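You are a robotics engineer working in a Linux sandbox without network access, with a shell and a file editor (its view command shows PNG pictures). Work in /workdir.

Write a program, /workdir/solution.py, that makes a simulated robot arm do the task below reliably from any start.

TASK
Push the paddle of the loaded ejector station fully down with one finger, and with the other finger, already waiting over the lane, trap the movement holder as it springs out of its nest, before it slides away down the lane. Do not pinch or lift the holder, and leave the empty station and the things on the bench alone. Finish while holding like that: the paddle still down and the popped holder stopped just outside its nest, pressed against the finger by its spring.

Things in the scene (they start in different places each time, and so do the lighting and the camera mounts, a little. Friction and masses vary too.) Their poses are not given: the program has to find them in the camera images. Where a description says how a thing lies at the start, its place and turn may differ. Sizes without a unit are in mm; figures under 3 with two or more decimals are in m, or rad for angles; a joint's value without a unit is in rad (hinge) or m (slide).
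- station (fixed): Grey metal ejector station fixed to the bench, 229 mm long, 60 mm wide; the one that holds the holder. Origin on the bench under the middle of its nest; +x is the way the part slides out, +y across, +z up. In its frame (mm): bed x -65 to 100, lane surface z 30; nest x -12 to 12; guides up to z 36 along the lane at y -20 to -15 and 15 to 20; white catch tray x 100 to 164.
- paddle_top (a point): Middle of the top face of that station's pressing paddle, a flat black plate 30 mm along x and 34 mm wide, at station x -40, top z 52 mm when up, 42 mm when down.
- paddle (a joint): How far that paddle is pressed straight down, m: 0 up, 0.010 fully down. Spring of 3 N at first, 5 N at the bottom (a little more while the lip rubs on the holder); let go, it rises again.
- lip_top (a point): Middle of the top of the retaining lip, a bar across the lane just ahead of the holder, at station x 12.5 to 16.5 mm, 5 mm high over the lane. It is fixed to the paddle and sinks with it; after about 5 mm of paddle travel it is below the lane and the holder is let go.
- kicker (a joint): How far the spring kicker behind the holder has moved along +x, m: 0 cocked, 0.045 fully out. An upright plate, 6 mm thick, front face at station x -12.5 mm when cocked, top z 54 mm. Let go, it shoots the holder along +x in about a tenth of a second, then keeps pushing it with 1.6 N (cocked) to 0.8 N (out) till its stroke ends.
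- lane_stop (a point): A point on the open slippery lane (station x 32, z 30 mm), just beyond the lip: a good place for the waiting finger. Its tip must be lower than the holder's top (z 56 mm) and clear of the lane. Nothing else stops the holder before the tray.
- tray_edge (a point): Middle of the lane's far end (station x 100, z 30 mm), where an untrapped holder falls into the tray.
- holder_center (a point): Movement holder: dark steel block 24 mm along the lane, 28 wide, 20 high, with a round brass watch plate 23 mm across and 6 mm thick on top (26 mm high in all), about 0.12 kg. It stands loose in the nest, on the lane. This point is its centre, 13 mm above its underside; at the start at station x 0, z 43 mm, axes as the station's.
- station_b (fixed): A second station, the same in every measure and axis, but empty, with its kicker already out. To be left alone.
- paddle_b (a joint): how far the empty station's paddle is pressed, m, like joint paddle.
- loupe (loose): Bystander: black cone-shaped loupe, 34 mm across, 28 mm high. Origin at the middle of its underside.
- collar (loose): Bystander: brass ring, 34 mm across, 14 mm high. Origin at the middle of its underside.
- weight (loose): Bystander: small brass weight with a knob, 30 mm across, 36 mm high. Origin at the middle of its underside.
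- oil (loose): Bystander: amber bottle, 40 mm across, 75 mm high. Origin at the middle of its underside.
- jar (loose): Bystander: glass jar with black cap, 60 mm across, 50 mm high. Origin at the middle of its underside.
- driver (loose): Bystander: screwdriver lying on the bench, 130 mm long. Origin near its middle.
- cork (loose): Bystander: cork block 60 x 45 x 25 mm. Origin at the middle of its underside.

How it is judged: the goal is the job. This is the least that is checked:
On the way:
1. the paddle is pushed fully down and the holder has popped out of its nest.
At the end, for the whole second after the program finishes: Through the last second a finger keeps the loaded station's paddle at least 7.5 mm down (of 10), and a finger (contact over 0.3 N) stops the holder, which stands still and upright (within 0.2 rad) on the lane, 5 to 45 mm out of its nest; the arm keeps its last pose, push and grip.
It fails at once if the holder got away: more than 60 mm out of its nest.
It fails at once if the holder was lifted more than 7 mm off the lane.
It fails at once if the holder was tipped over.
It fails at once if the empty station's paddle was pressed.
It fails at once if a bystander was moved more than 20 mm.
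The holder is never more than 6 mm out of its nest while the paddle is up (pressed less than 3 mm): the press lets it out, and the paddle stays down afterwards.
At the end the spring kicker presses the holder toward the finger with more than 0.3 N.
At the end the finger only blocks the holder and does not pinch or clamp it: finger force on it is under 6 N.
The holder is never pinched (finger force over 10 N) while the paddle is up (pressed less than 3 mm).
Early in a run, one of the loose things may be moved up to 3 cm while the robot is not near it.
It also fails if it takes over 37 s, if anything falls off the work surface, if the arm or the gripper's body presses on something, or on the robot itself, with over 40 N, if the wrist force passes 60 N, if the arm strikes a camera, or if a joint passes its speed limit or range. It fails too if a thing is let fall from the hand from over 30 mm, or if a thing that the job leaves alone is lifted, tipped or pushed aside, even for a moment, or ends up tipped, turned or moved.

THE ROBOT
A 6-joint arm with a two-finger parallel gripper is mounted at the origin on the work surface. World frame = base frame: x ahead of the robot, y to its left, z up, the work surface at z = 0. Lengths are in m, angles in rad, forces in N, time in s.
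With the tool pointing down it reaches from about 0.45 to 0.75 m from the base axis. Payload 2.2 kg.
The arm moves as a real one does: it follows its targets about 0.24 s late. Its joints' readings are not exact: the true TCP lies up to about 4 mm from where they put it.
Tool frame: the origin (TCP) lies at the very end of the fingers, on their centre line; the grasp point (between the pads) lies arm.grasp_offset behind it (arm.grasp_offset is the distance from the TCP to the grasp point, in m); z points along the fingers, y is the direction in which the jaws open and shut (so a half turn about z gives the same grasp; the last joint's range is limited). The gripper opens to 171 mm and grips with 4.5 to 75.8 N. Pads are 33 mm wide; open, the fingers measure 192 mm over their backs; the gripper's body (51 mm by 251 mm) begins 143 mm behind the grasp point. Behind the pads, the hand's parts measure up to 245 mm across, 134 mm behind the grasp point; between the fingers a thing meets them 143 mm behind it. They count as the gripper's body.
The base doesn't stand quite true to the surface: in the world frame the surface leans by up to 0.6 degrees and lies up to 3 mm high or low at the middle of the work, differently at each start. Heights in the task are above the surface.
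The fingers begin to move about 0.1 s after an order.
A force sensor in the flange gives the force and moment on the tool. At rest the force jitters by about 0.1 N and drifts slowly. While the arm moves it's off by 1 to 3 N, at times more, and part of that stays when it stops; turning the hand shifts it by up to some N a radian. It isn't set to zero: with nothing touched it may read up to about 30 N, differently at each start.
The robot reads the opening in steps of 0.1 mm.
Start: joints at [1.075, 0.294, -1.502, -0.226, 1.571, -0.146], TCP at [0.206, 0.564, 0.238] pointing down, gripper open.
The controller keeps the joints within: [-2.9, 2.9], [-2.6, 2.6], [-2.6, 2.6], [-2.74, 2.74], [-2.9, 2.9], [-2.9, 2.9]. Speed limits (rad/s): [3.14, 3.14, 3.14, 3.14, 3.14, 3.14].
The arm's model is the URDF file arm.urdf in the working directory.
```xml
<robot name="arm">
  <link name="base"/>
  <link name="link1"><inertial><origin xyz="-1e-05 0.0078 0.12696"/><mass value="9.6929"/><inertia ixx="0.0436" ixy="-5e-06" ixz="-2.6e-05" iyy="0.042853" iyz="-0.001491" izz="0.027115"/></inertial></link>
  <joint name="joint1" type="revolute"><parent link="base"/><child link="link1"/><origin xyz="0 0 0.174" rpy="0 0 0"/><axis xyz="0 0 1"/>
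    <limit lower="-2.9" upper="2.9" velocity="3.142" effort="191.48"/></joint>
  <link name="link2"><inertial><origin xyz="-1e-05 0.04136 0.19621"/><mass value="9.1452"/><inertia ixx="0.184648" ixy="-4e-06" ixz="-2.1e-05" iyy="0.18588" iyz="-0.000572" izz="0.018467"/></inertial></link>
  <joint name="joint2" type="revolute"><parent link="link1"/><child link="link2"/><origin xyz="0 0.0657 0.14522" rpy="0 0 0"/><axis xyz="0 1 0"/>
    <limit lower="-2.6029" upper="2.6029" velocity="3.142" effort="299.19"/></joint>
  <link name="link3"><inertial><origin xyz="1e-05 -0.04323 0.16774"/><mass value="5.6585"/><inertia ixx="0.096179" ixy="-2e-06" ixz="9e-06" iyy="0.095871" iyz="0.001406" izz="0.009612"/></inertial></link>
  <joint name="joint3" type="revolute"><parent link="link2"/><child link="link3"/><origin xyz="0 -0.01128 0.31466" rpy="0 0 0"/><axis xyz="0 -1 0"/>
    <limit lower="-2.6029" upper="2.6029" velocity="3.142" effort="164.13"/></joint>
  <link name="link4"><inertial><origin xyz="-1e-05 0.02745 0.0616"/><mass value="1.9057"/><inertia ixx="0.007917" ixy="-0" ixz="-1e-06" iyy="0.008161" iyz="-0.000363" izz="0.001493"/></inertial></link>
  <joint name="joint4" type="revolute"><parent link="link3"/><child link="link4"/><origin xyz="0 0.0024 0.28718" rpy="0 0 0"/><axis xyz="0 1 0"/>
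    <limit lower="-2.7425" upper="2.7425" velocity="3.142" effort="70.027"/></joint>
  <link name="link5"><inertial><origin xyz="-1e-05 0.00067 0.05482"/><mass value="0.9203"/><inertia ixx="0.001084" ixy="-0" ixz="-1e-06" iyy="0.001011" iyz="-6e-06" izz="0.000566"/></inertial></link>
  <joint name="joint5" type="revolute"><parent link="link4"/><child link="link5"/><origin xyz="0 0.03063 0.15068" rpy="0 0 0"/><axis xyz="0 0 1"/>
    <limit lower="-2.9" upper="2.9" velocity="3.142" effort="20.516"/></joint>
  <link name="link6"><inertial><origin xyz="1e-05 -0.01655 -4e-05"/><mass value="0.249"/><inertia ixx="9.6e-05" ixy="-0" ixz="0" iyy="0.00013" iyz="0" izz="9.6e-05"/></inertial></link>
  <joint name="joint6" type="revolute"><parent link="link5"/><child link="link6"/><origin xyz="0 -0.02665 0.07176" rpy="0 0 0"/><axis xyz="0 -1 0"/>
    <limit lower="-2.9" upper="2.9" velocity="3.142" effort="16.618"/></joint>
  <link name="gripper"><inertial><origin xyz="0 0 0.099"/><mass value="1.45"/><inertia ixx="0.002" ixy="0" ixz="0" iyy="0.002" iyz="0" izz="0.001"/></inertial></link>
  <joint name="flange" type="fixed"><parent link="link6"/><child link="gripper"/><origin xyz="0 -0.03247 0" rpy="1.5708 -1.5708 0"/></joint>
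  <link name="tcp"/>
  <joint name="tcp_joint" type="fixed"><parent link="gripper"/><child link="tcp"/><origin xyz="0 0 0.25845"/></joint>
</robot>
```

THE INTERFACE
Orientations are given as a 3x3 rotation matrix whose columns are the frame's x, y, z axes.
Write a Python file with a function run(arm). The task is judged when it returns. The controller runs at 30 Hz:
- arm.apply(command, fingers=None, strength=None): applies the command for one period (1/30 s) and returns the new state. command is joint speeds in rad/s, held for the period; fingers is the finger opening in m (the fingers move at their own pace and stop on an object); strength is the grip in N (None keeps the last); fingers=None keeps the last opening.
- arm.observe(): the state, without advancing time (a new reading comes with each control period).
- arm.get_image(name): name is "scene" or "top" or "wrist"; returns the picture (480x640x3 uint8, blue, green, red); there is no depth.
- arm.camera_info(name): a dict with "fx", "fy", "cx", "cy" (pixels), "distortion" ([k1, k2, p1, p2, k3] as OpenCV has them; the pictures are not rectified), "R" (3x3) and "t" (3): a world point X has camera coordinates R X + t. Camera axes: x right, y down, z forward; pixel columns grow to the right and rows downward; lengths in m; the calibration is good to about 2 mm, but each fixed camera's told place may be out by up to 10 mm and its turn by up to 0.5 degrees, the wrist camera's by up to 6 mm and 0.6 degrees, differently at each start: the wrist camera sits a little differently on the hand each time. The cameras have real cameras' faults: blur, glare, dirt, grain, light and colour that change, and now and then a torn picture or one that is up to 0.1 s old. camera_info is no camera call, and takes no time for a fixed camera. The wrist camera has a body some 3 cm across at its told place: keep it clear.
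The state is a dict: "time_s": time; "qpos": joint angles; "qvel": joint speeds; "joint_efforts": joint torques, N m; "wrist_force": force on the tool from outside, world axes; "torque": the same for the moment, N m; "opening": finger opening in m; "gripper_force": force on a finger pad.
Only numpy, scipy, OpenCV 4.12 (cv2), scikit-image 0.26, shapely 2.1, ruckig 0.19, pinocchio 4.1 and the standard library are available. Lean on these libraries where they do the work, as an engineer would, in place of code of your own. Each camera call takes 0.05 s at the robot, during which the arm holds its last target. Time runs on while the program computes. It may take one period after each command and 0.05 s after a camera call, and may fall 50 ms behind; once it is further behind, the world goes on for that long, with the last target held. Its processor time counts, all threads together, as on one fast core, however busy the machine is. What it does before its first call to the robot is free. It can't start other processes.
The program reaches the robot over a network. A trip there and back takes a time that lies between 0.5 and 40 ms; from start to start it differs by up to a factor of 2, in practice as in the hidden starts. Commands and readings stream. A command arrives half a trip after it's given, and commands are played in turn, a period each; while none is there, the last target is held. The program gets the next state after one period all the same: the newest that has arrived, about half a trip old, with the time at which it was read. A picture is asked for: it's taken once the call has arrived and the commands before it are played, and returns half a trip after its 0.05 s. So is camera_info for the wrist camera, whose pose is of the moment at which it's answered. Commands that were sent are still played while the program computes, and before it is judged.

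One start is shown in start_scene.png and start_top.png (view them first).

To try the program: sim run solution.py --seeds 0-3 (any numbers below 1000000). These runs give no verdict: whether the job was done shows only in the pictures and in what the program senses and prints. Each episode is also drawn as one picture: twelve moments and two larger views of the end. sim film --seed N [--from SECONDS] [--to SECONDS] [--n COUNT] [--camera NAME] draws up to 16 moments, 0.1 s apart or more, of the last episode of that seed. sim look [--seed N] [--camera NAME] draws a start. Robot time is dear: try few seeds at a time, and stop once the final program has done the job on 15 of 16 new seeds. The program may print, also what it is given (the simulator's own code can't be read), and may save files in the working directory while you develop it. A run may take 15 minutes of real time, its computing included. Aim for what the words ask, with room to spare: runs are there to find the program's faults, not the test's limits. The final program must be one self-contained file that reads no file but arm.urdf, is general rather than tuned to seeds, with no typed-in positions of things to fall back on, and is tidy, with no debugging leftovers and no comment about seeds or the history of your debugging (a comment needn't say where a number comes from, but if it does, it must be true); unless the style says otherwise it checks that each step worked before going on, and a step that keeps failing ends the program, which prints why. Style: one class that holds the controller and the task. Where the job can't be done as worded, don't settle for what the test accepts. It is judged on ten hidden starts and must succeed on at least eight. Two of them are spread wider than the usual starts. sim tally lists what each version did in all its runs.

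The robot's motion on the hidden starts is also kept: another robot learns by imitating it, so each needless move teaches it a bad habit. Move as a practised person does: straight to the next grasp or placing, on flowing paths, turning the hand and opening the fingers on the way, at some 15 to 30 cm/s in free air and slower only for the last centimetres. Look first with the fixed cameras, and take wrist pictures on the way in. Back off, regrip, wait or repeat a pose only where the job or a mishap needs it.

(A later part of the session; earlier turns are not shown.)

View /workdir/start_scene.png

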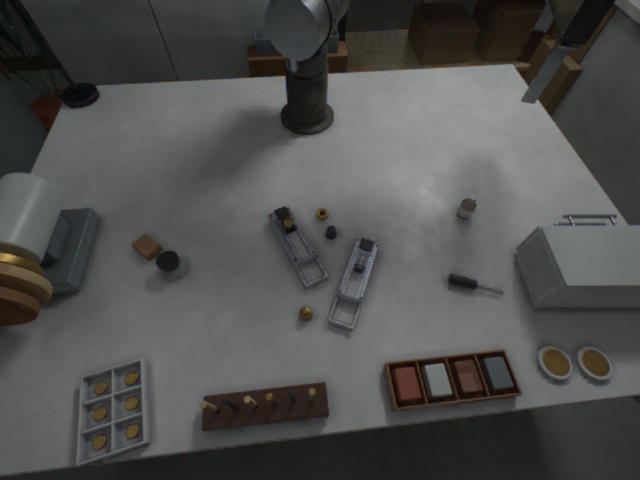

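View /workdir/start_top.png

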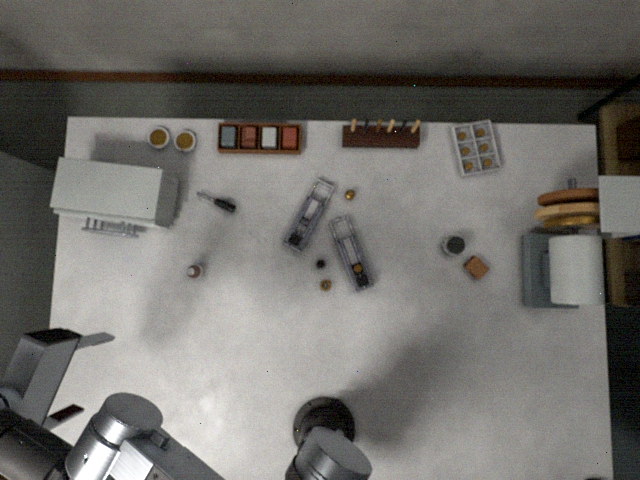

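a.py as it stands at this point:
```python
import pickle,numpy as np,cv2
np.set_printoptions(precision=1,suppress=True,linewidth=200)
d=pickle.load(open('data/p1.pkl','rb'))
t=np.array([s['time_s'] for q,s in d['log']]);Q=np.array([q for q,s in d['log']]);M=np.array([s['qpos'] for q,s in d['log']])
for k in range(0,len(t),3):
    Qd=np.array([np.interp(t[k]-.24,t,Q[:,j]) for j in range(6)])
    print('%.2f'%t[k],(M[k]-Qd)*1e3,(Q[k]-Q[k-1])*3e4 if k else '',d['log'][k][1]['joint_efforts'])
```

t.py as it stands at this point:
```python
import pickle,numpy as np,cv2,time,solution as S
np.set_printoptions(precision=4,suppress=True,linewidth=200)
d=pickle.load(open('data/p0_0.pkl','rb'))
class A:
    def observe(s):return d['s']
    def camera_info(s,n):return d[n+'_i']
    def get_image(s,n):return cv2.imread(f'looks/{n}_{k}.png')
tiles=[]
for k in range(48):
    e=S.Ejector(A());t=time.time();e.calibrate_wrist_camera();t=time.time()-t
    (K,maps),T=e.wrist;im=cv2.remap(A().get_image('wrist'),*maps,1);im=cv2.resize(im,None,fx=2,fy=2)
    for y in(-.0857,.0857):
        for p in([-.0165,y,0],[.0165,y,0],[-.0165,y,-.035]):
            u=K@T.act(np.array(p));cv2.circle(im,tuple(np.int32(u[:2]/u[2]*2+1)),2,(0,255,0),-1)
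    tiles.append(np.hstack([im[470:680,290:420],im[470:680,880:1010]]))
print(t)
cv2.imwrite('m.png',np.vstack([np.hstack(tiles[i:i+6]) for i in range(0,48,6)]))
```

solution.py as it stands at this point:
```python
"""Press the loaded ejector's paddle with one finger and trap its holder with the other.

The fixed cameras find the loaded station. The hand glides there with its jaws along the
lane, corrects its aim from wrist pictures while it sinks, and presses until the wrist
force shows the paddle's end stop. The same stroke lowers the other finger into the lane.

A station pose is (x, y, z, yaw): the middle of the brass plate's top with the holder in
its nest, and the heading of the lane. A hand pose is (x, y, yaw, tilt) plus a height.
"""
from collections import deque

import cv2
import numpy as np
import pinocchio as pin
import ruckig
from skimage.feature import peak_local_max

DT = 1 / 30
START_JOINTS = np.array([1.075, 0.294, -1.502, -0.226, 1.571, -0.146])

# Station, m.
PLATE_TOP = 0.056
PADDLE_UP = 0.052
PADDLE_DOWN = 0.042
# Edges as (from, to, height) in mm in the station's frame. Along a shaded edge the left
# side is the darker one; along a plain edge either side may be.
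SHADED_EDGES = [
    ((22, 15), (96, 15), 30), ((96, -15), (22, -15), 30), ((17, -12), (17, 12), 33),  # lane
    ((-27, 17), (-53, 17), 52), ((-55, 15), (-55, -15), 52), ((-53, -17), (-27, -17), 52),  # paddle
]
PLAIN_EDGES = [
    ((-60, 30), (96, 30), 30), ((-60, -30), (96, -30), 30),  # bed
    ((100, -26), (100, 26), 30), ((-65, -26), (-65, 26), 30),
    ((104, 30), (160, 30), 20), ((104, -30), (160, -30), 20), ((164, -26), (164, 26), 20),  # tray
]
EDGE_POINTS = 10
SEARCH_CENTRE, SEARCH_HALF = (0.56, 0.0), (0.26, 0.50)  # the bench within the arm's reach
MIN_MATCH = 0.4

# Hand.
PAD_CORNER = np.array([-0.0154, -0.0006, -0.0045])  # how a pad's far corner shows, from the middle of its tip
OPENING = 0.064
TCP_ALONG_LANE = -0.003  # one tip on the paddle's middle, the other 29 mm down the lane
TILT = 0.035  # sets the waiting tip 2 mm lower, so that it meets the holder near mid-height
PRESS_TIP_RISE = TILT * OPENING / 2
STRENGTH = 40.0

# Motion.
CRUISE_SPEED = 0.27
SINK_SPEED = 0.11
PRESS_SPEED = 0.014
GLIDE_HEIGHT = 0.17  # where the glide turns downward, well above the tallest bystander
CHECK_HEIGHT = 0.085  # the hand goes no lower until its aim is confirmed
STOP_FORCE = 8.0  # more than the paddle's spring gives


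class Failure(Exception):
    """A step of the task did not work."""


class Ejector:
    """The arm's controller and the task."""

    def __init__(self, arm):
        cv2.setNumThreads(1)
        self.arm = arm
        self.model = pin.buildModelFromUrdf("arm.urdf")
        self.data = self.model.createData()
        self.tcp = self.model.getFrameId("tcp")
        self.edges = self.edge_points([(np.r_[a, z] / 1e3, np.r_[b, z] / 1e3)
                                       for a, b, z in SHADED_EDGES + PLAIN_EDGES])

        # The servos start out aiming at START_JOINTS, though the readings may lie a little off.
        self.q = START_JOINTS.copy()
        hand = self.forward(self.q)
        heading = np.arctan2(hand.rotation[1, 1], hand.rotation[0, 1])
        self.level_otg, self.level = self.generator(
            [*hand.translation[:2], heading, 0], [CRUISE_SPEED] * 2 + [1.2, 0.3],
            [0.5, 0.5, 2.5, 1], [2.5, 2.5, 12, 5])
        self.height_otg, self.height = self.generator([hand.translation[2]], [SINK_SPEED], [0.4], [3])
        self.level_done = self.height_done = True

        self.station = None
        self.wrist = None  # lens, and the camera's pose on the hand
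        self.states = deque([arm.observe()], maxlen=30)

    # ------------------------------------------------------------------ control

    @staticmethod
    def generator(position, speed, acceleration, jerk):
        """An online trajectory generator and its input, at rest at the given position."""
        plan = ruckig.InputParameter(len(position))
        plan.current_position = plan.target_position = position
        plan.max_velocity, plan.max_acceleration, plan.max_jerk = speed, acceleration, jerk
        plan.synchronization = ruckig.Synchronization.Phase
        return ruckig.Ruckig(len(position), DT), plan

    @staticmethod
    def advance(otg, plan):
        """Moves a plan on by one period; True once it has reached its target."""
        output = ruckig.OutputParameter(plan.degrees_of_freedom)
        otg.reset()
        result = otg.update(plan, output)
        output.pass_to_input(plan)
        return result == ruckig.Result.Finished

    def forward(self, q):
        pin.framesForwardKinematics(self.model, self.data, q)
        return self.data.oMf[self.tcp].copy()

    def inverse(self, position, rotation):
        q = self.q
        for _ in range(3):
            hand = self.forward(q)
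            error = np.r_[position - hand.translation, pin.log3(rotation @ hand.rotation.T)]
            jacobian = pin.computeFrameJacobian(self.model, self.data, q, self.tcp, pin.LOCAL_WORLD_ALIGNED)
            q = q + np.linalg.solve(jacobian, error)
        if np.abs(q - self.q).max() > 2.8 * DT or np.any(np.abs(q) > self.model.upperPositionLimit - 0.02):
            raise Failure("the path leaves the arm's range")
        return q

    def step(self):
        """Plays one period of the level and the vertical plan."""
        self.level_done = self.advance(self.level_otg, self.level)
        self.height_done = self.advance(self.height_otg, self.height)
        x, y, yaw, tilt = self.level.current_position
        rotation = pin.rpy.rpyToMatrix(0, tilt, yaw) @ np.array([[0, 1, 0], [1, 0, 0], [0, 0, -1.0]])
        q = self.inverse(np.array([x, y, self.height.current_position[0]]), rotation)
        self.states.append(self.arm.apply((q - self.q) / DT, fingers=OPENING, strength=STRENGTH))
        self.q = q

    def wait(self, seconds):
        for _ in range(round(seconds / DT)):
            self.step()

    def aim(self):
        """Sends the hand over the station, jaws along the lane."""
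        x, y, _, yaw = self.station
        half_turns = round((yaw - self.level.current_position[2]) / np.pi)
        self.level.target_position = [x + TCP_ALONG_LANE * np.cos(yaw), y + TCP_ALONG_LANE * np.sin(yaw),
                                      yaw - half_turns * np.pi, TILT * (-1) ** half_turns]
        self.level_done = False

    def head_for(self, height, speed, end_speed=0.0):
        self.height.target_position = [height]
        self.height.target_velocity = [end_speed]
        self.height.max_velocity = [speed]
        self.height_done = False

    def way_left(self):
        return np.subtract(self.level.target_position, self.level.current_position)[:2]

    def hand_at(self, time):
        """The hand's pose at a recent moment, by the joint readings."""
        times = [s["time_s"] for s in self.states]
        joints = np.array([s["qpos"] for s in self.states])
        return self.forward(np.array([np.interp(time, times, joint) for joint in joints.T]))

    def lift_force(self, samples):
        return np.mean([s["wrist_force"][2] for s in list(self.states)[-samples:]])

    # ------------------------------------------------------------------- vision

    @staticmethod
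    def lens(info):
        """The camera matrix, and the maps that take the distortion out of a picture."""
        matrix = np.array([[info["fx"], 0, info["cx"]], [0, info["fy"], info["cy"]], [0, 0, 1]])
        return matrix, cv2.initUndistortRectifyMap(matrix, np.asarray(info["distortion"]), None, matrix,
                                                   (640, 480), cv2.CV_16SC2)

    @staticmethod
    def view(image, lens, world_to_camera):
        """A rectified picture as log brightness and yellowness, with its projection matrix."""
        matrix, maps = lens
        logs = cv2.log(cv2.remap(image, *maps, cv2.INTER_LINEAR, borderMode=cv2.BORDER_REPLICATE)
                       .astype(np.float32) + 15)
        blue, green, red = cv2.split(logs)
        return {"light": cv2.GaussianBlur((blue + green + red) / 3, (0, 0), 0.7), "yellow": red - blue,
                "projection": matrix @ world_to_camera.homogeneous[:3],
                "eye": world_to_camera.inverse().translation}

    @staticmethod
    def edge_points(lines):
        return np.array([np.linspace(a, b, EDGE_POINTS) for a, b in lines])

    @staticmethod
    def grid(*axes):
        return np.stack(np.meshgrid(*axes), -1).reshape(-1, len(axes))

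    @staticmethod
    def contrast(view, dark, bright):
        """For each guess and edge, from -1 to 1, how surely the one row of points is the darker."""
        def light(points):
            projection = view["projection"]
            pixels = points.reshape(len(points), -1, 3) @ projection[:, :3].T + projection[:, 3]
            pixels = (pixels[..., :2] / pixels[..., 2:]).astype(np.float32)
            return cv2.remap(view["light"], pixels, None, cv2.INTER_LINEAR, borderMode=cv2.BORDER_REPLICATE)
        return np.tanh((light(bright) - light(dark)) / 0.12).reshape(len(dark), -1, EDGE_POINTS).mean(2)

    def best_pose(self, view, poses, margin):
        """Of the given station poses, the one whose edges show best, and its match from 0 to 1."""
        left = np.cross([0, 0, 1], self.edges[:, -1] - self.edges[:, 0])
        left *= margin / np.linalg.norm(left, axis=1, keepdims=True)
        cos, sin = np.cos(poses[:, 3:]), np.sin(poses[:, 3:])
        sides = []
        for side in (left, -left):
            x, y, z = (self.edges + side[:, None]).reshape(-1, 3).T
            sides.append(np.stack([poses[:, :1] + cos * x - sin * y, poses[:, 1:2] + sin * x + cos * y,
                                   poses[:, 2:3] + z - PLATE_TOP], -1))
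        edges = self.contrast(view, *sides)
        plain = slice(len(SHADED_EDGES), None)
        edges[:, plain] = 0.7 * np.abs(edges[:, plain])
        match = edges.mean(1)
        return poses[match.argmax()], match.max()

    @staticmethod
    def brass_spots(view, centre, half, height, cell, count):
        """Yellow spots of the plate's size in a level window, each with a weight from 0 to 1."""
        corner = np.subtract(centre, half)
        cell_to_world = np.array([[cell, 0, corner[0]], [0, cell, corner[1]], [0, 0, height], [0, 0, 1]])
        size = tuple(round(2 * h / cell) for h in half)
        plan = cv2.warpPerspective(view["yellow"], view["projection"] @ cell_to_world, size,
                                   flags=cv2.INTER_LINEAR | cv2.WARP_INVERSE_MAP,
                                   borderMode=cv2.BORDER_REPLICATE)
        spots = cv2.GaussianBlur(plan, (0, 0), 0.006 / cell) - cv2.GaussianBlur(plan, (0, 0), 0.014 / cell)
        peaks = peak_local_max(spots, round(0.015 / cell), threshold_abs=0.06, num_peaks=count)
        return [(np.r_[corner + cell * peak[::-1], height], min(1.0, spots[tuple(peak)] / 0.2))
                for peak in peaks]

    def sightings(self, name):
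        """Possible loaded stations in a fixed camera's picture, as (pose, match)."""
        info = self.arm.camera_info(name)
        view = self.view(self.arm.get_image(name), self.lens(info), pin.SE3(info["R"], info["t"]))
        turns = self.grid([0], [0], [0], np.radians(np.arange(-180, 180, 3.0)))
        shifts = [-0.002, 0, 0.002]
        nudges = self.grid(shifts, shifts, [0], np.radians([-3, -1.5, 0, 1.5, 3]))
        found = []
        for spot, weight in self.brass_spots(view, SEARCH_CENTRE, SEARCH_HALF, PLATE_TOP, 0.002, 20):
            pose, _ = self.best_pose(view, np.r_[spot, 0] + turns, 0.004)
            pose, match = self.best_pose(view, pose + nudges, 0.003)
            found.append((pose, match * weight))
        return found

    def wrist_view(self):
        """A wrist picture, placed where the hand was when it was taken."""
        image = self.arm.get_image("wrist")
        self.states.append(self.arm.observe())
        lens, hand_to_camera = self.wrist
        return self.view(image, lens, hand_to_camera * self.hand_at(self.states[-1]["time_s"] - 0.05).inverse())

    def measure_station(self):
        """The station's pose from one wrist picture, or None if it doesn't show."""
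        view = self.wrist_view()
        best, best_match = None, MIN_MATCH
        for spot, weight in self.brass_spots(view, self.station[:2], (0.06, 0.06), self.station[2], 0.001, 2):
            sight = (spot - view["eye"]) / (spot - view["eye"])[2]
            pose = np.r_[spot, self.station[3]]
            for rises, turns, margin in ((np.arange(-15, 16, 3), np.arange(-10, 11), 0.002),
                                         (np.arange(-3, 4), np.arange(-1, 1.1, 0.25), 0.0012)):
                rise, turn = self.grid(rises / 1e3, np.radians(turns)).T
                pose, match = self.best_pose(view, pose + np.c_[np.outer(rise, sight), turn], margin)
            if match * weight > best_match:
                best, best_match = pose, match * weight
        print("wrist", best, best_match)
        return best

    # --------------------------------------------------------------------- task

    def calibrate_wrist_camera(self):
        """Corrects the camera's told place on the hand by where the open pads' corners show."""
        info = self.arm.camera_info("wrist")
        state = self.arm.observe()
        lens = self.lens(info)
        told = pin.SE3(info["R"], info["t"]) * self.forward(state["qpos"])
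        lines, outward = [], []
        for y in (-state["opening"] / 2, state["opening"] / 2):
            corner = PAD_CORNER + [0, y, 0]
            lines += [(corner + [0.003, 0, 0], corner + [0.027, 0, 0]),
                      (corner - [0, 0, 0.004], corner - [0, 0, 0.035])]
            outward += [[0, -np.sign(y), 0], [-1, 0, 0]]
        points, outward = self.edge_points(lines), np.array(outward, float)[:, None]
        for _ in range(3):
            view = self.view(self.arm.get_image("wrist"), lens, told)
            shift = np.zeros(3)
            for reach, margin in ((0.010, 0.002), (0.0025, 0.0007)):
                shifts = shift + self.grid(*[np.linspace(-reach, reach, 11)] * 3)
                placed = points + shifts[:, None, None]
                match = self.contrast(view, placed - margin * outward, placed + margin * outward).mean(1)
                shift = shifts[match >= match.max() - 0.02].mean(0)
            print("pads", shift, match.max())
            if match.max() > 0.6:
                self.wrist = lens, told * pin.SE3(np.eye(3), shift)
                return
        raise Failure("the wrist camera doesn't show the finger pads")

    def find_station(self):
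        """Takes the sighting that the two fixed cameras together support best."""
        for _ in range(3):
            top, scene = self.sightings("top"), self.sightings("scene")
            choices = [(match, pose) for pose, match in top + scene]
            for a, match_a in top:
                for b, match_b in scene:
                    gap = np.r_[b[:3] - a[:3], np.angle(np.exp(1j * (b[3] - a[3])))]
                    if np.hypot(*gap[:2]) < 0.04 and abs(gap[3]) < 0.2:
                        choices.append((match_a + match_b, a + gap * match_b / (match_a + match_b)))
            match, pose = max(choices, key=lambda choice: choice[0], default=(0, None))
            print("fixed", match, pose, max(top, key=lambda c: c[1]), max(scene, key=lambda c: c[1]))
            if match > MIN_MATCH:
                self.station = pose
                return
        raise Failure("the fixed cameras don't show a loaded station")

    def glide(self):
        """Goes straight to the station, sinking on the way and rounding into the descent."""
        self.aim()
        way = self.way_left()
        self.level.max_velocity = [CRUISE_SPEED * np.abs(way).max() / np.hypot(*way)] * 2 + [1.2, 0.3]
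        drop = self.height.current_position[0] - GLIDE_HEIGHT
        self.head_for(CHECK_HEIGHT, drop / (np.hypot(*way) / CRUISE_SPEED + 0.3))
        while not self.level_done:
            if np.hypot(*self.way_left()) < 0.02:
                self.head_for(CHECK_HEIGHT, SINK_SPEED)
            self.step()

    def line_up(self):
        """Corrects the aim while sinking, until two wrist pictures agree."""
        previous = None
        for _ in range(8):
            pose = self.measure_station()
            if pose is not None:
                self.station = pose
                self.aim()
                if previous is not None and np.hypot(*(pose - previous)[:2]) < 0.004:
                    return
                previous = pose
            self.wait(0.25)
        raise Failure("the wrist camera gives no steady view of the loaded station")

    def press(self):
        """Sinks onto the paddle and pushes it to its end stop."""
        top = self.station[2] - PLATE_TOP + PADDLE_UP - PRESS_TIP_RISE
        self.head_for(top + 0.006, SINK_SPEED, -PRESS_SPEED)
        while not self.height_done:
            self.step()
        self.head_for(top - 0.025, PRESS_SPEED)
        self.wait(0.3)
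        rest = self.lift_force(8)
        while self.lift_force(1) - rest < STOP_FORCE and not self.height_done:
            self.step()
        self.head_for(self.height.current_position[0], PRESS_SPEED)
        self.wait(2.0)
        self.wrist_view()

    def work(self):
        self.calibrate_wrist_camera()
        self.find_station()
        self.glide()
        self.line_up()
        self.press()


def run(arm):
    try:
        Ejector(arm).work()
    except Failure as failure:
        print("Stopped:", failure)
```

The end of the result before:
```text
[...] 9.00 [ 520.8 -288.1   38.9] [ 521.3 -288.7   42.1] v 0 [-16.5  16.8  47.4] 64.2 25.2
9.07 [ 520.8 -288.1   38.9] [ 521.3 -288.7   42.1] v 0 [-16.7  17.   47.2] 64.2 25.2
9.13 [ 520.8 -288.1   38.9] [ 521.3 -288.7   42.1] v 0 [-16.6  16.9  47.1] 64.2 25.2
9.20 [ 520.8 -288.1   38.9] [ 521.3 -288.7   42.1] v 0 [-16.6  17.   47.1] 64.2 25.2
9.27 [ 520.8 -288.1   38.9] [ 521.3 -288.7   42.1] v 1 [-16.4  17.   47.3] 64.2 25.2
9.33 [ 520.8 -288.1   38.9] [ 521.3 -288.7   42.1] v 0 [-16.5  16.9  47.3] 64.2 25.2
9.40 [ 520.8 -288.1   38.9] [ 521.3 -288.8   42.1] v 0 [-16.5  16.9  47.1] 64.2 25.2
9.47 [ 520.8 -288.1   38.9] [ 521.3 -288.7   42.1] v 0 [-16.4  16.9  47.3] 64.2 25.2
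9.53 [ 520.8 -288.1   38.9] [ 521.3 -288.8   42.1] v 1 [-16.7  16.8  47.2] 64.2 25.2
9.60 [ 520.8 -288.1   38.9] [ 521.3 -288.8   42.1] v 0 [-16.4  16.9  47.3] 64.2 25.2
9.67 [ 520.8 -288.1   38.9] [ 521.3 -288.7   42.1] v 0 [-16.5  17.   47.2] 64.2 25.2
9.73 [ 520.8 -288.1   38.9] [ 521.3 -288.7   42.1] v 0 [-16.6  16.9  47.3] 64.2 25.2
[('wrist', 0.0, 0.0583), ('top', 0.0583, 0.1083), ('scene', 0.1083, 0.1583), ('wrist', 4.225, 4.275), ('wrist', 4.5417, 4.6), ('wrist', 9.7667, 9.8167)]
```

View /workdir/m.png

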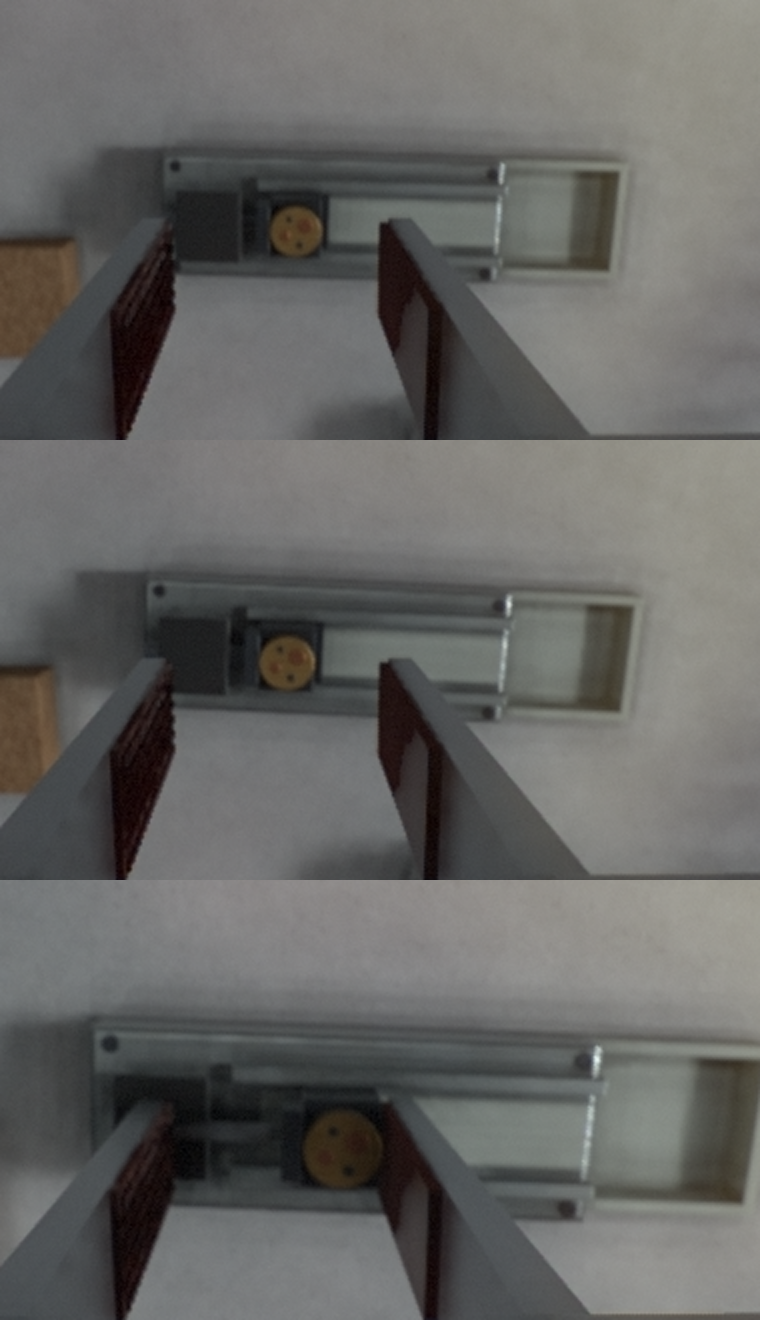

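```bash
cd /workdir; cat > ov.py <<'E'
import pickle,numpy as np,cv2,sys,solution as S,pinocchio as pin
np.set_printoptions(precision=4,suppress=True,linewidth=200)
class Play:
    def __init__(s,n):
        s.log,s.pics,s.info=pickle.load(open(f'data/r{n}.pkl','rb'));s.k=0;s.st=s.pics[0][2]
    def observe(s):return s.st
    def camera_info(s,n):return s.info[n]
    def get_image(s,n):
        p=s.pics[s.k];s.k+=1;s.st=p[3];s.im=p[1];return p[1]
def load(n):
    a=Play(n);e=S.Ejector(a);e.calibrate_wrist_camera();e.find_station();return a,e
def seek(a,e,k):
    a.k=k;e.states.clear();e.states.extend([s for c,s in a.log if s['time_s']<=a.pics[k][2]['time_s']])
def rect(a,e,v,pose,z):
    im=cv2.remap(a.im,*e.wrist[0][1],1);c,s=np.cos(pose[3]),np.sin(pose[3]);h=.0002
    R=np.array([[c,s],[s,-c]]);A=np.zeros((4,3));A[:2,:2]=R*h;A[:2,2]=pose[:2]+R@[-.08,-.04];A[2,2]=pose[2]-.056+z;A[3,2]=1
    o=cv2.warpPerspective(im,v['projection']@A,(1300,400),flags=cv2.INTER_CUBIC|cv2.WARP_INVERSE_MAP)
    o=cv2.convertScaleAbs(o,alpha=130/o.mean())
    for p,q,zz in S.SHADED_EDGES+S.PLAIN_EDGES:
        if abs(zz/1e3-z)<.004:
            for t in np.linspace(p,q,8): cv2.circle(o,(int((t[0]+80)*5),int((40-t[1])*5)),1,(0,255,0),-1)
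    return o
if __name__=='__main__':
    a,e=load(0);o=[]
    seek(a,e,4);v=e.wrist_view()
    sp=e.brass_spots(v,e.station[:2],(.06,.06),.0577,.001,1)[0][0];print(sp)
    cv2.imwrite('m.png',np.vstack([rect(a,e,v,np.r_[sp,.44],z) for z in(.052,.03,.02)]))
E
python ov.py
```

View /workdir/m.png

```text
pads [-0.002  -0.0037  0.0001] 0.999276
fixed 1.2838802 [ 0.5217 -0.2768  0.056   0.4451] (array([ 0.514 , -0.27  ,  0.056 ,  0.4451]), np.float32(0.66365916)) (array([ 0.53  , -0.284 ,  0.056 ,  0.4451]), np.float32(0.620221))
[ 0.5227 -0.2838  0.0577]
```

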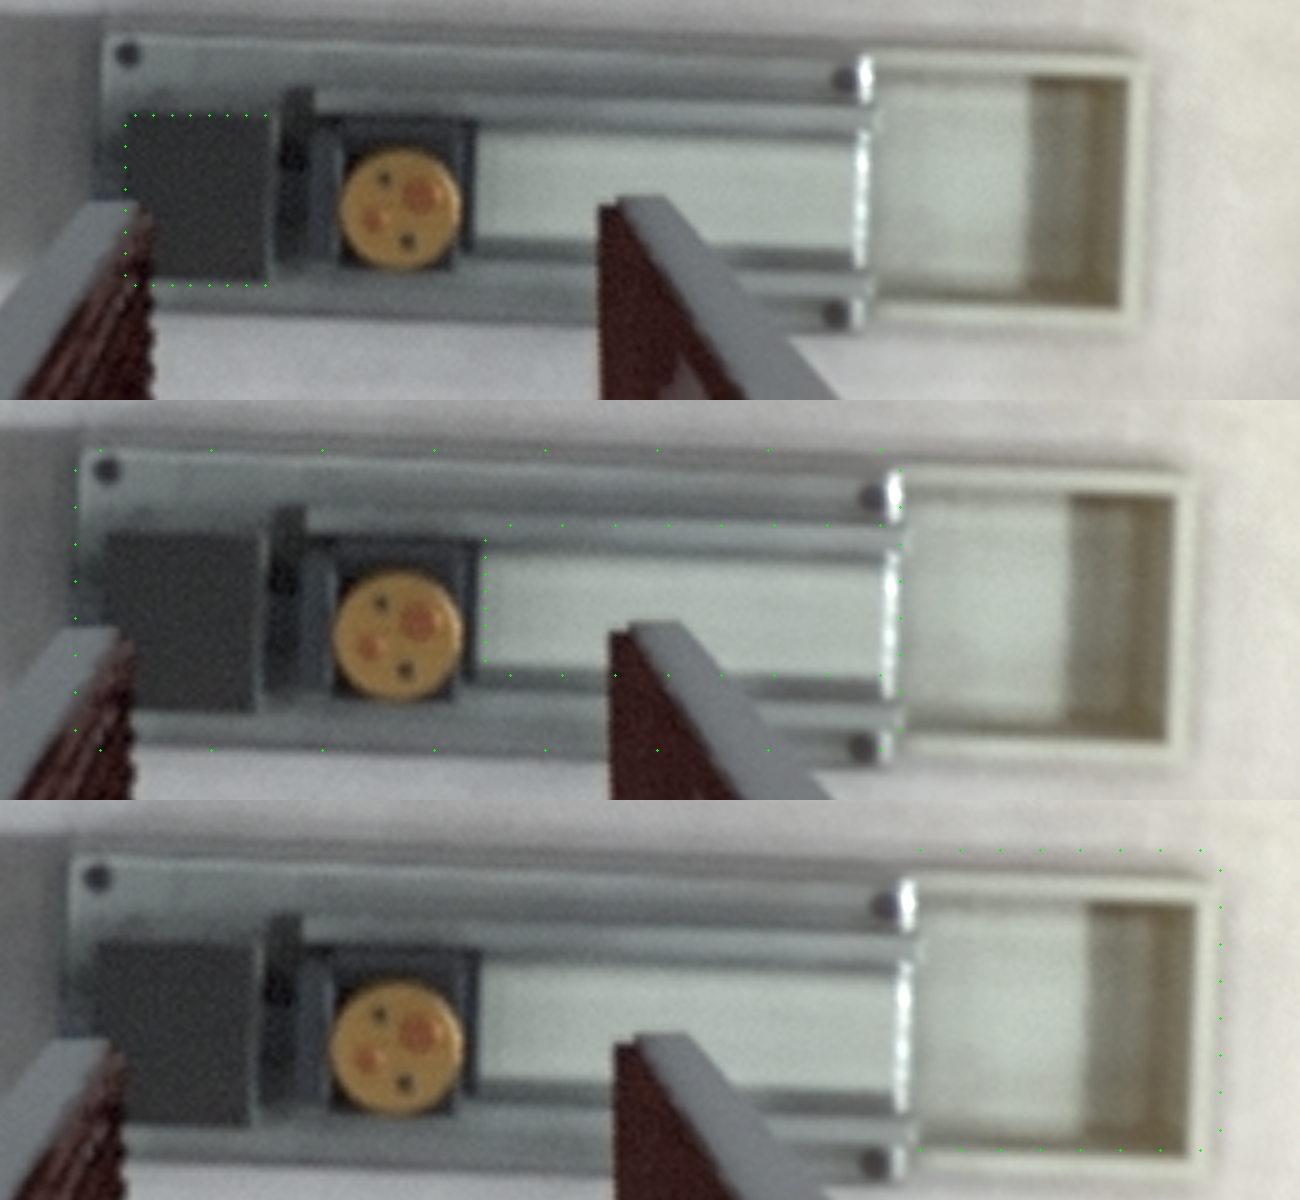

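```bash
cd /workdir; cat > solution.py <<'E'
"""Press the loaded ejector's paddle with one finger and trap its holder with the other.

The fixed cameras find the loaded station. The hand glides there with its jaws along the
lane, corrects its aim from wrist pictures while it sinks, feels for the paddle and pushes
it to its end stop. The same stroke lowers the other finger into the lane.

A station pose is (x, y, z, yaw): the middle of the brass plate's top with the holder in
its nest, and the heading of the lane. Units are m, rad, s and N unless noted.
"""
from collections import deque

import cv2
import numpy as np
import pinocchio as pin
import ruckig
from skimage.feature import peak_local_max

DT = 1 / 30
START_JOINTS = np.array([1.075, 0.294, -1.502, -0.226, 1.571, -0.146])

# The station.
PLATE_TOP = 0.056
PADDLE_TOP = 0.052
PADDLE_TRAVEL = 0.010

# Its looks, in mm in its own frame. Lines are (from, to, height): along a shaded line the
# left side is the darker, along a plain one either may be. Rings are (centre, radius,
# height, 1 if dark inside or -1 if bright).
SHADED_LINES = [
    ((22, 12), (96, 12), 30), ((96, -12), (22, -12), 30), ((17, -11), (17, 11), 33),  # lane
    ((-27, 17), (-53, 17), 52), ((-55, 15), (-55, -15), 52), ((-53, -17), (-27, -17), 52),  # paddle
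]
RINGS = [
    ((0, 0), 11.5, 56, -1),  # brass plate
    ((-59, 25), 2.5, 30, 1), ((94, 25), 2.5, 30, 1), ((94, -25), 2.5, 30, 1),  # screws
]
PLAIN_LINES = [
    ((-60, 30), (96, 30), 30), ((-60, -30), (96, -30), 30), ((-65, -26), (-65, 26), 30),  # bed
    ((106, 30), (160, 30), 17), ((106, -30), (160, -30), 17), ((164, -26), (164, 26), 17),  # tray
]
EDGE_POINTS = 10
MIN_MATCH = 0.35
SEARCH_CENTRE, SEARCH_HALF = (0.56, 0.0), (0.26, 0.50)  # the bench within the arm's reach

# The hand.
PAD_CORNER = np.array([-0.0154, -0.0006, -0.0045])  # a pad's visible corner, from the fingertip
JAWS_ALONG_X = np.array([[0, 1, 0], [1, 0, 0], [0, 0, -1.0]])  # and pointing down
OPENING = 0.064
STRENGTH = 40.0
TCP_ALONG_LANE = -0.003  # one tip on the paddle's middle, the other's face at station x 29 mm
TILT = 0.035  # sets the waiting tip 2 mm lower, so that it meets the holder near mid-height

# Motion.
GLIDE_SPEED = 0.27
SINK_SPEED = 0.11
PRESS_SPEED = 0.022
CREEP_SPEED = 0.002
SINK_ACCELERATION = 0.3
GLIDE_HEIGHT = 0.17  # where the glide turns downward, well above the tallest bystander
CHECK_HEIGHT = 0.085  # the hand goes no lower until its aim is confirmed

# Forces. The pad reading is about half of the push on one fingertip.
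TOUCH_PAD_FORCE = 0.7
STOP_PAD_FORCE = 4.0  # more than the paddle's spring and the holder give together
JAM_WRIST_FORCE = 20.0


class Ejector:
    """The arm's controller and the task. A step that keeps failing raises RuntimeError."""

    def __init__(self, arm):
        cv2.setNumThreads(1)
        self.arm = arm
        self.model = pin.buildModelFromUrdf("arm.urdf")
        self.data = self.model.createData()
        self.tcp = self.model.getFrameId("tcp")
        self.edges, self.dark_side = self.station_edges()

        # The servos start out aiming at START_JOINTS, though the readings may lie a little off.
        self.q = START_JOINTS.copy()
        hand = self.forward(self.q)
        heading = np.arctan2(hand.rotation[1, 1], hand.rotation[0, 1])

        # The hand's target: (x, y, yaw, tilt) from a trajectory generator, and a height.
        self.generator = ruckig.Ruckig(4, DT)
        self.plan, self.planned = ruckig.InputParameter(4), ruckig.OutputParameter(4)
        self.plan.current_position = self.plan.target_position = [*hand.translation[:2], heading, 0]
        self.plan.max_velocity = [GLIDE_SPEED, GLIDE_SPEED, 1.2, 0.3]
        self.plan.max_acceleration = [0.5, 0.5, 2.5, 1]
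        self.plan.max_jerk = [2.5, 2.5, 12, 5]
        self.plan.synchronization = ruckig.Synchronization.Phase
        self.height, self.sinking = hand.translation[2], 0.0

        self.station = None
        self.wrist_lens = self.hand_to_camera = None
        self.states = deque([arm.observe()], maxlen=30)

    # ------------------------------------------------------------------ control

    def forward(self, q):
        pin.framesForwardKinematics(self.model, self.data, q)
        return self.data.oMf[self.tcp].copy()

    def inverse(self, position, rotation):
        q = self.q
        for _ in range(3):
            hand = self.forward(q)
            error = np.r_[position - hand.translation, pin.log3(rotation @ hand.rotation.T)]
            jacobian = pin.computeFrameJacobian(self.model, self.data, q, self.tcp, pin.LOCAL_WORLD_ALIGNED)
            q = q + np.linalg.solve(jacobian, error)
        if np.abs(q - self.q).max() > 2.8 * DT or np.any(np.abs(q) > self.model.upperPositionLimit - 0.02):
            raise RuntimeError("the path leaves the arm's range")
        return q

    def step(self, sinking=0.0):
        """Plays one period of the level plan, sinking at the given speed (rising if negative)."""
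        self.generator.update(self.plan, self.planned)
        self.planned.pass_to_input(self.plan)
        gentle = SINK_ACCELERATION * DT
        self.sinking += np.clip(sinking - self.sinking, -3 * gentle, gentle)
        self.height -= self.sinking * DT
        x, y, yaw, tilt = self.plan.current_position
        q = self.inverse(np.array([x, y, self.height]), pin.rpy.rpyToMatrix(0, tilt, yaw) @ JAWS_ALONG_X)
        self.states.append(self.arm.apply((q - self.q) / DT, fingers=OPENING, strength=STRENGTH))
        self.q = q

    def sink(self, level, speed, end_speed=0.0):
        """One period of a descent at `speed` that has slowed to `end_speed` when it passes `level`."""
        room = max(self.height - level, 0)
        braking = min(np.sqrt(end_speed ** 2 + 2 * SINK_ACCELERATION * room), room / DT)
        self.step(np.clip(braking, end_speed, speed))

    def wait(self, seconds):
        for _ in range(round(seconds / DT)):
            self.step()

    def aim(self):
        """Sends the hand over the station, jaws along the lane, by the shorter turn."""
        x, y, _, yaw = self.station
        half_turns = round((yaw - self.plan.current_position[2]) / np.pi)
        self.plan.target_position = [x + TCP_ALONG_LANE * np.cos(yaw), y + TCP_ALONG_LANE * np.sin(yaw),
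                                     yaw - half_turns * np.pi, -TILT if half_turns % 2 else TILT]

    def way_left(self):
        return np.subtract(self.plan.target_position, self.plan.current_position)[:2]

    def hand_at(self, time):
        """The hand's pose at a recent moment, by the joint readings."""
        times = [state["time_s"] for state in self.states]
        joints = np.array([state["qpos"] for state in self.states])
        return self.forward(np.array([np.interp(time, times, joint) for joint in joints.T]))

    def read_height(self):
        return self.forward(self.states[-1]["qpos"]).translation[2]

    def pad_force(self):
        return self.states[-1]["gripper_force"]

    def lift_force(self, samples=1):
        return np.mean([state["wrist_force"][2] for state in list(self.states)[-samples:]])

    # ------------------------------------------------------------------- vision

    @staticmethod
    def lens(info):
        """The camera matrix, and the maps that take the distortion out of a picture."""
        matrix = np.array([[info["fx"], 0, info["cx"]], [0, info["fy"], info["cy"]], [0, 0, 1]])
        return matrix, cv2.initUndistortRectifyMap(matrix, np.asarray(info["distortion"]), None, matrix,
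                                                   (640, 480), cv2.CV_16SC2)

    @staticmethod
    def view(image, lens, to_camera):
        """A rectified picture as log brightness and yellowness, with the camera's geometry."""
        matrix, maps = lens
        image = cv2.remap(image, *maps, cv2.INTER_LINEAR, borderMode=cv2.BORDER_REPLICATE)
        blue, green, red = cv2.split(cv2.log(image.astype(np.float32) + 15))
        return {"light": cv2.GaussianBlur((blue + green + red) / 3, (0, 0), 0.7), "yellow": red - blue,
                "projection": matrix @ to_camera.homogeneous[:3], "eye": to_camera.inverse().translation}

    @staticmethod
    def station_edges():
        """Rows of points along the station's edges, from the plate's top, and the way to their dark side."""
        def line(a, b, z):
            left = np.cross([0, 0, 1], np.r_[b, 0] - np.r_[a, 0])
            return np.linspace([*a, z], [*b, z], EDGE_POINTS), np.tile(left / np.linalg.norm(left), (EDGE_POINTS, 1))

        def ring(centre, radius, z, dark_inside):
            angles = np.linspace(0, 2 * np.pi, EDGE_POINTS, endpoint=False)
            outward = np.c_[np.cos(angles), np.sin(angles), 0 * angles]
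            return np.r_[centre, z] + radius * outward, -dark_inside * outward

        rows = [line(*e) for e in SHADED_LINES] + [ring(*e) for e in RINGS] + [line(*e) for e in PLAIN_LINES]
        points, dark_side = (np.vstack(part) for part in zip(*rows))
        return points / 1000 - [0, 0, PLATE_TOP], dark_side

    @staticmethod
    def grid(*axes):
        return np.stack(np.meshgrid(*axes), -1).reshape(-1, len(axes))

    @staticmethod
    def contrasts(view, poses, points, to_dark):
        """For a model at each (x, y, z, yaw): how surely each of its edges shows, from -1 to 1."""
        frames = np.tile(np.eye(4), (len(poses), 1, 1))
        frames[:, :3, 3] = poses[:, :3]
        frames[:, 0, 0] = frames[:, 1, 1] = np.cos(poses[:, 3])
        frames[:, 1, 0], frames[:, 0, 1] = np.sin(poses[:, 3]), -np.sin(poses[:, 3])
        both_sides = np.vstack([points + to_dark, points - to_dark])
        u, v, w = np.float32(view["projection"] @ frames).transpose(1, 0, 2) @ np.float32(
            np.c_[both_sides, np.ones(len(both_sides))].T)
        light = cv2.remap(view["light"], u / w, v / w, cv2.INTER_LINEAR, borderMode=cv2.BORDER_REPLICATE)
        dark, bright = np.hsplit(light, 2)
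        return np.tanh((bright - dark) / 0.12).reshape(len(poses), -1, EDGE_POINTS).mean(2)

    def best_pose(self, view, poses, margin):
        """Of the given station poses, the one whose edges show best, and its match up to 1."""
        edges = self.contrasts(view, poses, self.edges, margin * self.dark_side)
        edges[:, -len(PLAIN_LINES):] = 0.7 * np.abs(edges[:, -len(PLAIN_LINES):])
        match = edges.mean(1)
        return poses[match.argmax()], match.max()

    @staticmethod
    def brass_spots(view, centre, half, height, cell, count):
        """Yellow spots of the plate's size in a level window, each with a weight from 0 to 1."""
        corner = np.subtract(centre, half)
        cell_to_world = np.array([[cell, 0, corner[0]], [0, cell, corner[1]], [0, 0, height], [0, 0, 1]])
        plan = cv2.warpPerspective(view["yellow"], view["projection"] @ cell_to_world,
                                   tuple(round(2 * h / cell) for h in half),
                                   flags=cv2.INTER_LINEAR | cv2.WARP_INVERSE_MAP, borderMode=cv2.BORDER_REPLICATE)
        spots = cv2.GaussianBlur(plan, (0, 0), 0.006 / cell) - cv2.GaussianBlur(plan, (0, 0), 0.014 / cell)
        peaks = peak_local_max(spots, round(0.015 / cell), threshold_abs=0.06, num_peaks=count)
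        return [(np.r_[corner + cell * peak[::-1], height], min(1.0, spots[tuple(peak)] / 0.2)) for peak in peaks]

    def sightings(self, name):
        """Possible loaded stations in a fixed camera's picture, as (pose, match)."""
        info = self.arm.camera_info(name)
        view = self.view(self.arm.get_image(name), self.lens(info), pin.SE3(info["R"], info["t"]))
        turns = self.grid([0], [0], [0], np.radians(np.arange(-180, 180, 3.0)))
        shifts = [-0.002, 0, 0.002]
        nudges = self.grid(shifts, shifts, [0], np.radians([-3, -1.5, 0, 1.5, 3]))
        found = []
        for spot, weight in self.brass_spots(view, SEARCH_CENTRE, SEARCH_HALF, PLATE_TOP, 0.002, 20):
            pose, _ = self.best_pose(view, np.r_[spot, 0] + turns, 0.004)
            pose, match = self.best_pose(view, pose + nudges, 0.003)
            found.append((pose, match * weight))
        return found

    def wrist_view(self):
        """A wrist picture, placed where the hand was when it was taken."""
        image = self.arm.get_image("wrist")
        self.states.append(self.arm.observe())
        hand = self.hand_at(self.states[-1]["time_s"] - 0.05)
        return self.view(image, self.wrist_lens, self.hand_to_camera * hand.inverse())

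    def measure_station(self):
        """The station's pose from one wrist picture, or None if it doesn't show."""
        view = self.wrist_view()
        five = np.linspace(-1, 1, 5)
        stages = [(self.grid([0], [0], np.linspace(-0.015, 0.015, 11), np.linspace(-0.18, 0.18, 25)), 0.0025),
                  (self.grid(five, five, five, five) * [0.002, 0.002, 0.005, 0.025], 0.0017),
                  (self.grid(five[::2], five[::2], five, five) * [0.0005, 0.0005, 0.002, 0.01], 0.0012)]
        for spot, weight in self.brass_spots(view, self.station[:2], (0.06, 0.06), self.station[2], 0.001, 2):
            # A change of height slides the plate along the line of sight, so its image stays put.
            axes = np.eye(4)
            axes[2, :3] = (spot - view["eye"]) / (spot - view["eye"])[2]
            pose = np.r_[spot, self.station[3]]
            for nudges, margin in stages:
                pose, match = self.best_pose(view, pose + nudges @ axes, margin)
            print("wrist", pose, match, weight)
            if match * weight > MIN_MATCH:
                return pose
        return None

    def holder_travel(self):
        """How far the holder stands out of its nest in a wrist picture, or None if it doesn't show."""
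        lane = np.array([np.cos(self.station[3]), np.sin(self.station[3])])
        for spot, _ in self.brass_spots(self.wrist_view(), self.station[:2] + 0.02 * lane, (0.05, 0.05),
                                        self.station[2], 0.001, 3):
            shift = spot[:2] - self.station[:2]
            if abs(shift[1] * lane[0] - shift[0] * lane[1]) < 0.008:
                return shift @ lane
        return None

    # --------------------------------------------------------------------- task

    def calibrate_wrist_camera(self):
        """Corrects the camera's told place on the hand by where the open pads' corners show."""
        info = self.arm.camera_info("wrist")
        state = self.arm.observe()
        self.wrist_lens = self.lens(info)
        told = pin.SE3(info["R"], info["t"]) * self.forward(state["qpos"])
        points, into_pad = [], []
        for side in (-1, 1):
            corner = PAD_CORNER + [0, side * state["opening"] / 2, 0]
            points += [np.linspace(corner + [0.003, 0, 0], corner + [0.027, 0, 0], EDGE_POINTS),
                       np.linspace(corner - [0, 0, 0.004], corner - [0, 0, 0.035], EDGE_POINTS)]
            into_pad += [[0, side, 0], [1, 0, 0]]
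        points, into_pad = np.vstack(points), np.repeat(into_pad, EDGE_POINTS, axis=0)
        for _ in range(3):
            view = self.view(self.arm.get_image("wrist"), self.wrist_lens, told)
            shift = np.zeros(4)
            for reach, margin in ((0.010, 0.002), (0.0025, 0.0007)):
                shifts = shift + self.grid(*[np.linspace(-reach, reach, 11)] * 3, [0])
                match = self.contrasts(view, shifts, points, margin * into_pad).mean(1)
                shift = shifts[match >= match.max() - 0.02].mean(0)
            if match.max() > 0.6:
                self.hand_to_camera = told * pin.SE3(np.eye(3), shift[:3])
                return
        raise RuntimeError("the wrist camera doesn't show the finger pads")

    def find_station(self):
        """Takes the sighting that the two fixed cameras together support best."""
        for _ in range(3):
            top, scene = self.sightings("top"), self.sightings("scene")
            choices = top + scene
            for a, match_a in top:
                for b, match_b in scene:
                    gap = np.r_[b[:3] - a[:3], (b[3] - a[3] + np.pi) % (2 * np.pi) - np.pi]
                    if min(match_a, match_b) > 0 and np.hypot(*gap[:2]) < 0.04 and abs(gap[3]) < 0.2:
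                        choices.append((a + gap * match_b / (match_a + match_b), match_a + match_b))
            pose, match = max(choices, key=lambda choice: choice[1], default=(None, 0))
            print("fixed", pose, match)
            if match > MIN_MATCH:
                self.station = pose
                return
        raise RuntimeError("the fixed cameras don't show a loaded station")

    def glide(self):
        """Goes straight to the station, sinking on the way and rounding into the descent."""
        self.aim()
        length = np.hypot(*self.way_left())
        self.plan.max_velocity = [GLIDE_SPEED * np.abs(self.way_left()).max() / length] * 2 + [1.2, 0.3]
        slope_speed = (self.height - GLIDE_HEIGHT) / (length / GLIDE_SPEED + 0.3)
        while (left := np.hypot(*self.way_left())) > 1e-4:
            self.sink(CHECK_HEIGHT, slope_speed if left > 0.02 else SINK_SPEED)

    def line_up(self):
        """Corrects the aim while sinking, until two wrist pictures agree."""
        previous = None
        for _ in range(8):
            pose = self.measure_station()
            if pose is not None:
                self.station = pose
                self.aim()
                if previous is not None and np.hypot(*(pose - previous)[:2]) < 0.004:
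                    return
                previous = pose
            for _ in range(8):
                self.sink(CHECK_HEIGHT, SINK_SPEED)
        raise RuntimeError("the wrist camera gives no steady view of the loaded station")

    def press(self):
        """Sinks onto the paddle and pushes it down. True if it gave way and then came to its stop."""
        expected = self.station[2] - PLATE_TOP + PADDLE_TOP - TILT * OPENING / 2
        rest = self.lift_force(10)
        while self.pad_force() < TOUCH_PAD_FORCE:
            if self.height < expected - 0.016 or self.lift_force() - rest > JAM_WRIST_FORCE:
                return False
            self.sink(expected + 0.005, SINK_SPEED, PRESS_SPEED)
        # The arm is stiff and follows late, so its target has to slow down before the stop is felt.
        bottom = self.read_height() - PADDLE_TRAVEL
        print("touch", self.read_height(), expected, self.height)
        while self.pad_force() < STOP_PAD_FORCE and self.lift_force() - rest < JAM_WRIST_FORCE:
            if self.height < bottom - 0.003:
                return False
            self.sink(bottom + 0.001, PRESS_SPEED, CREEP_SPEED)
        print("stop", self.read_height(), bottom, self.height)
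        return True

    def work(self):
        self.calibrate_wrist_camera()
        self.find_station()
        self.glide()
        self.line_up()
        print(self.press())
        self.wait(0.5)
        print(self.holder_travel(), self.pad_force())


def run(arm):
    try:
        Ejector(arm).work()
    except RuntimeError as reason:
        print("Stopped:", reason)
E
cat > t2.py <<'E'
import pickle,numpy as np,cv2,time,solution as S
np.set_printoptions(precision=3,suppress=True,linewidth=200)
d=pickle.load(open('data/p0_0.pkl','rb'))
class A:
    def observe(s):return d['s']
    def camera_info(s,n):return d[n+'_i']
    def get_image(s,n):return cv2.imread(f'looks/{n}_{k}.png')
e=S.Ejector(A());r=[]
for k in range(48):
    a,b=[sorted(e.sightings(c),key=lambda x:-x[1]) for c in('top','scene')]
    r.append([a[0][1],a[1][1],b[0][1],b[1][1],np.hypot(*(a[0][0]-b[0][0])[:2]),abs(a[0][0][3]-b[0][0][3])])
print(np.min(r,0),np.max(r,0),np.mean(r,0))
E
python t2.py; python - <<'E'
from ov import *
import time
a,e=load(0)
for k in(3,4):
    seek(a,e,k);t=time.time();e.station=e.measure_station();print(time.time()-t)
seek(a,e,5);print(e.holder_travel())
E
```

```text
[0.365 0.15  0.338 0.121 0.002 0.   ] [0.782 0.288 0.789 0.308 0.072 0.209] [0.585 0.212 0.647 0.192 0.031 0.069]
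fixed [ 0.5222 -0.2772  0.056   0.4183] 1.2999073
wrist [ 0.5229 -0.2862  0.0535  0.4058] 0.71121377 1.0
0.012483358383178711
wrist [ 0.523  -0.2859  0.053   0.4008] 0.720067 1.0
0.012207746505737305
0.016847593466052684
```

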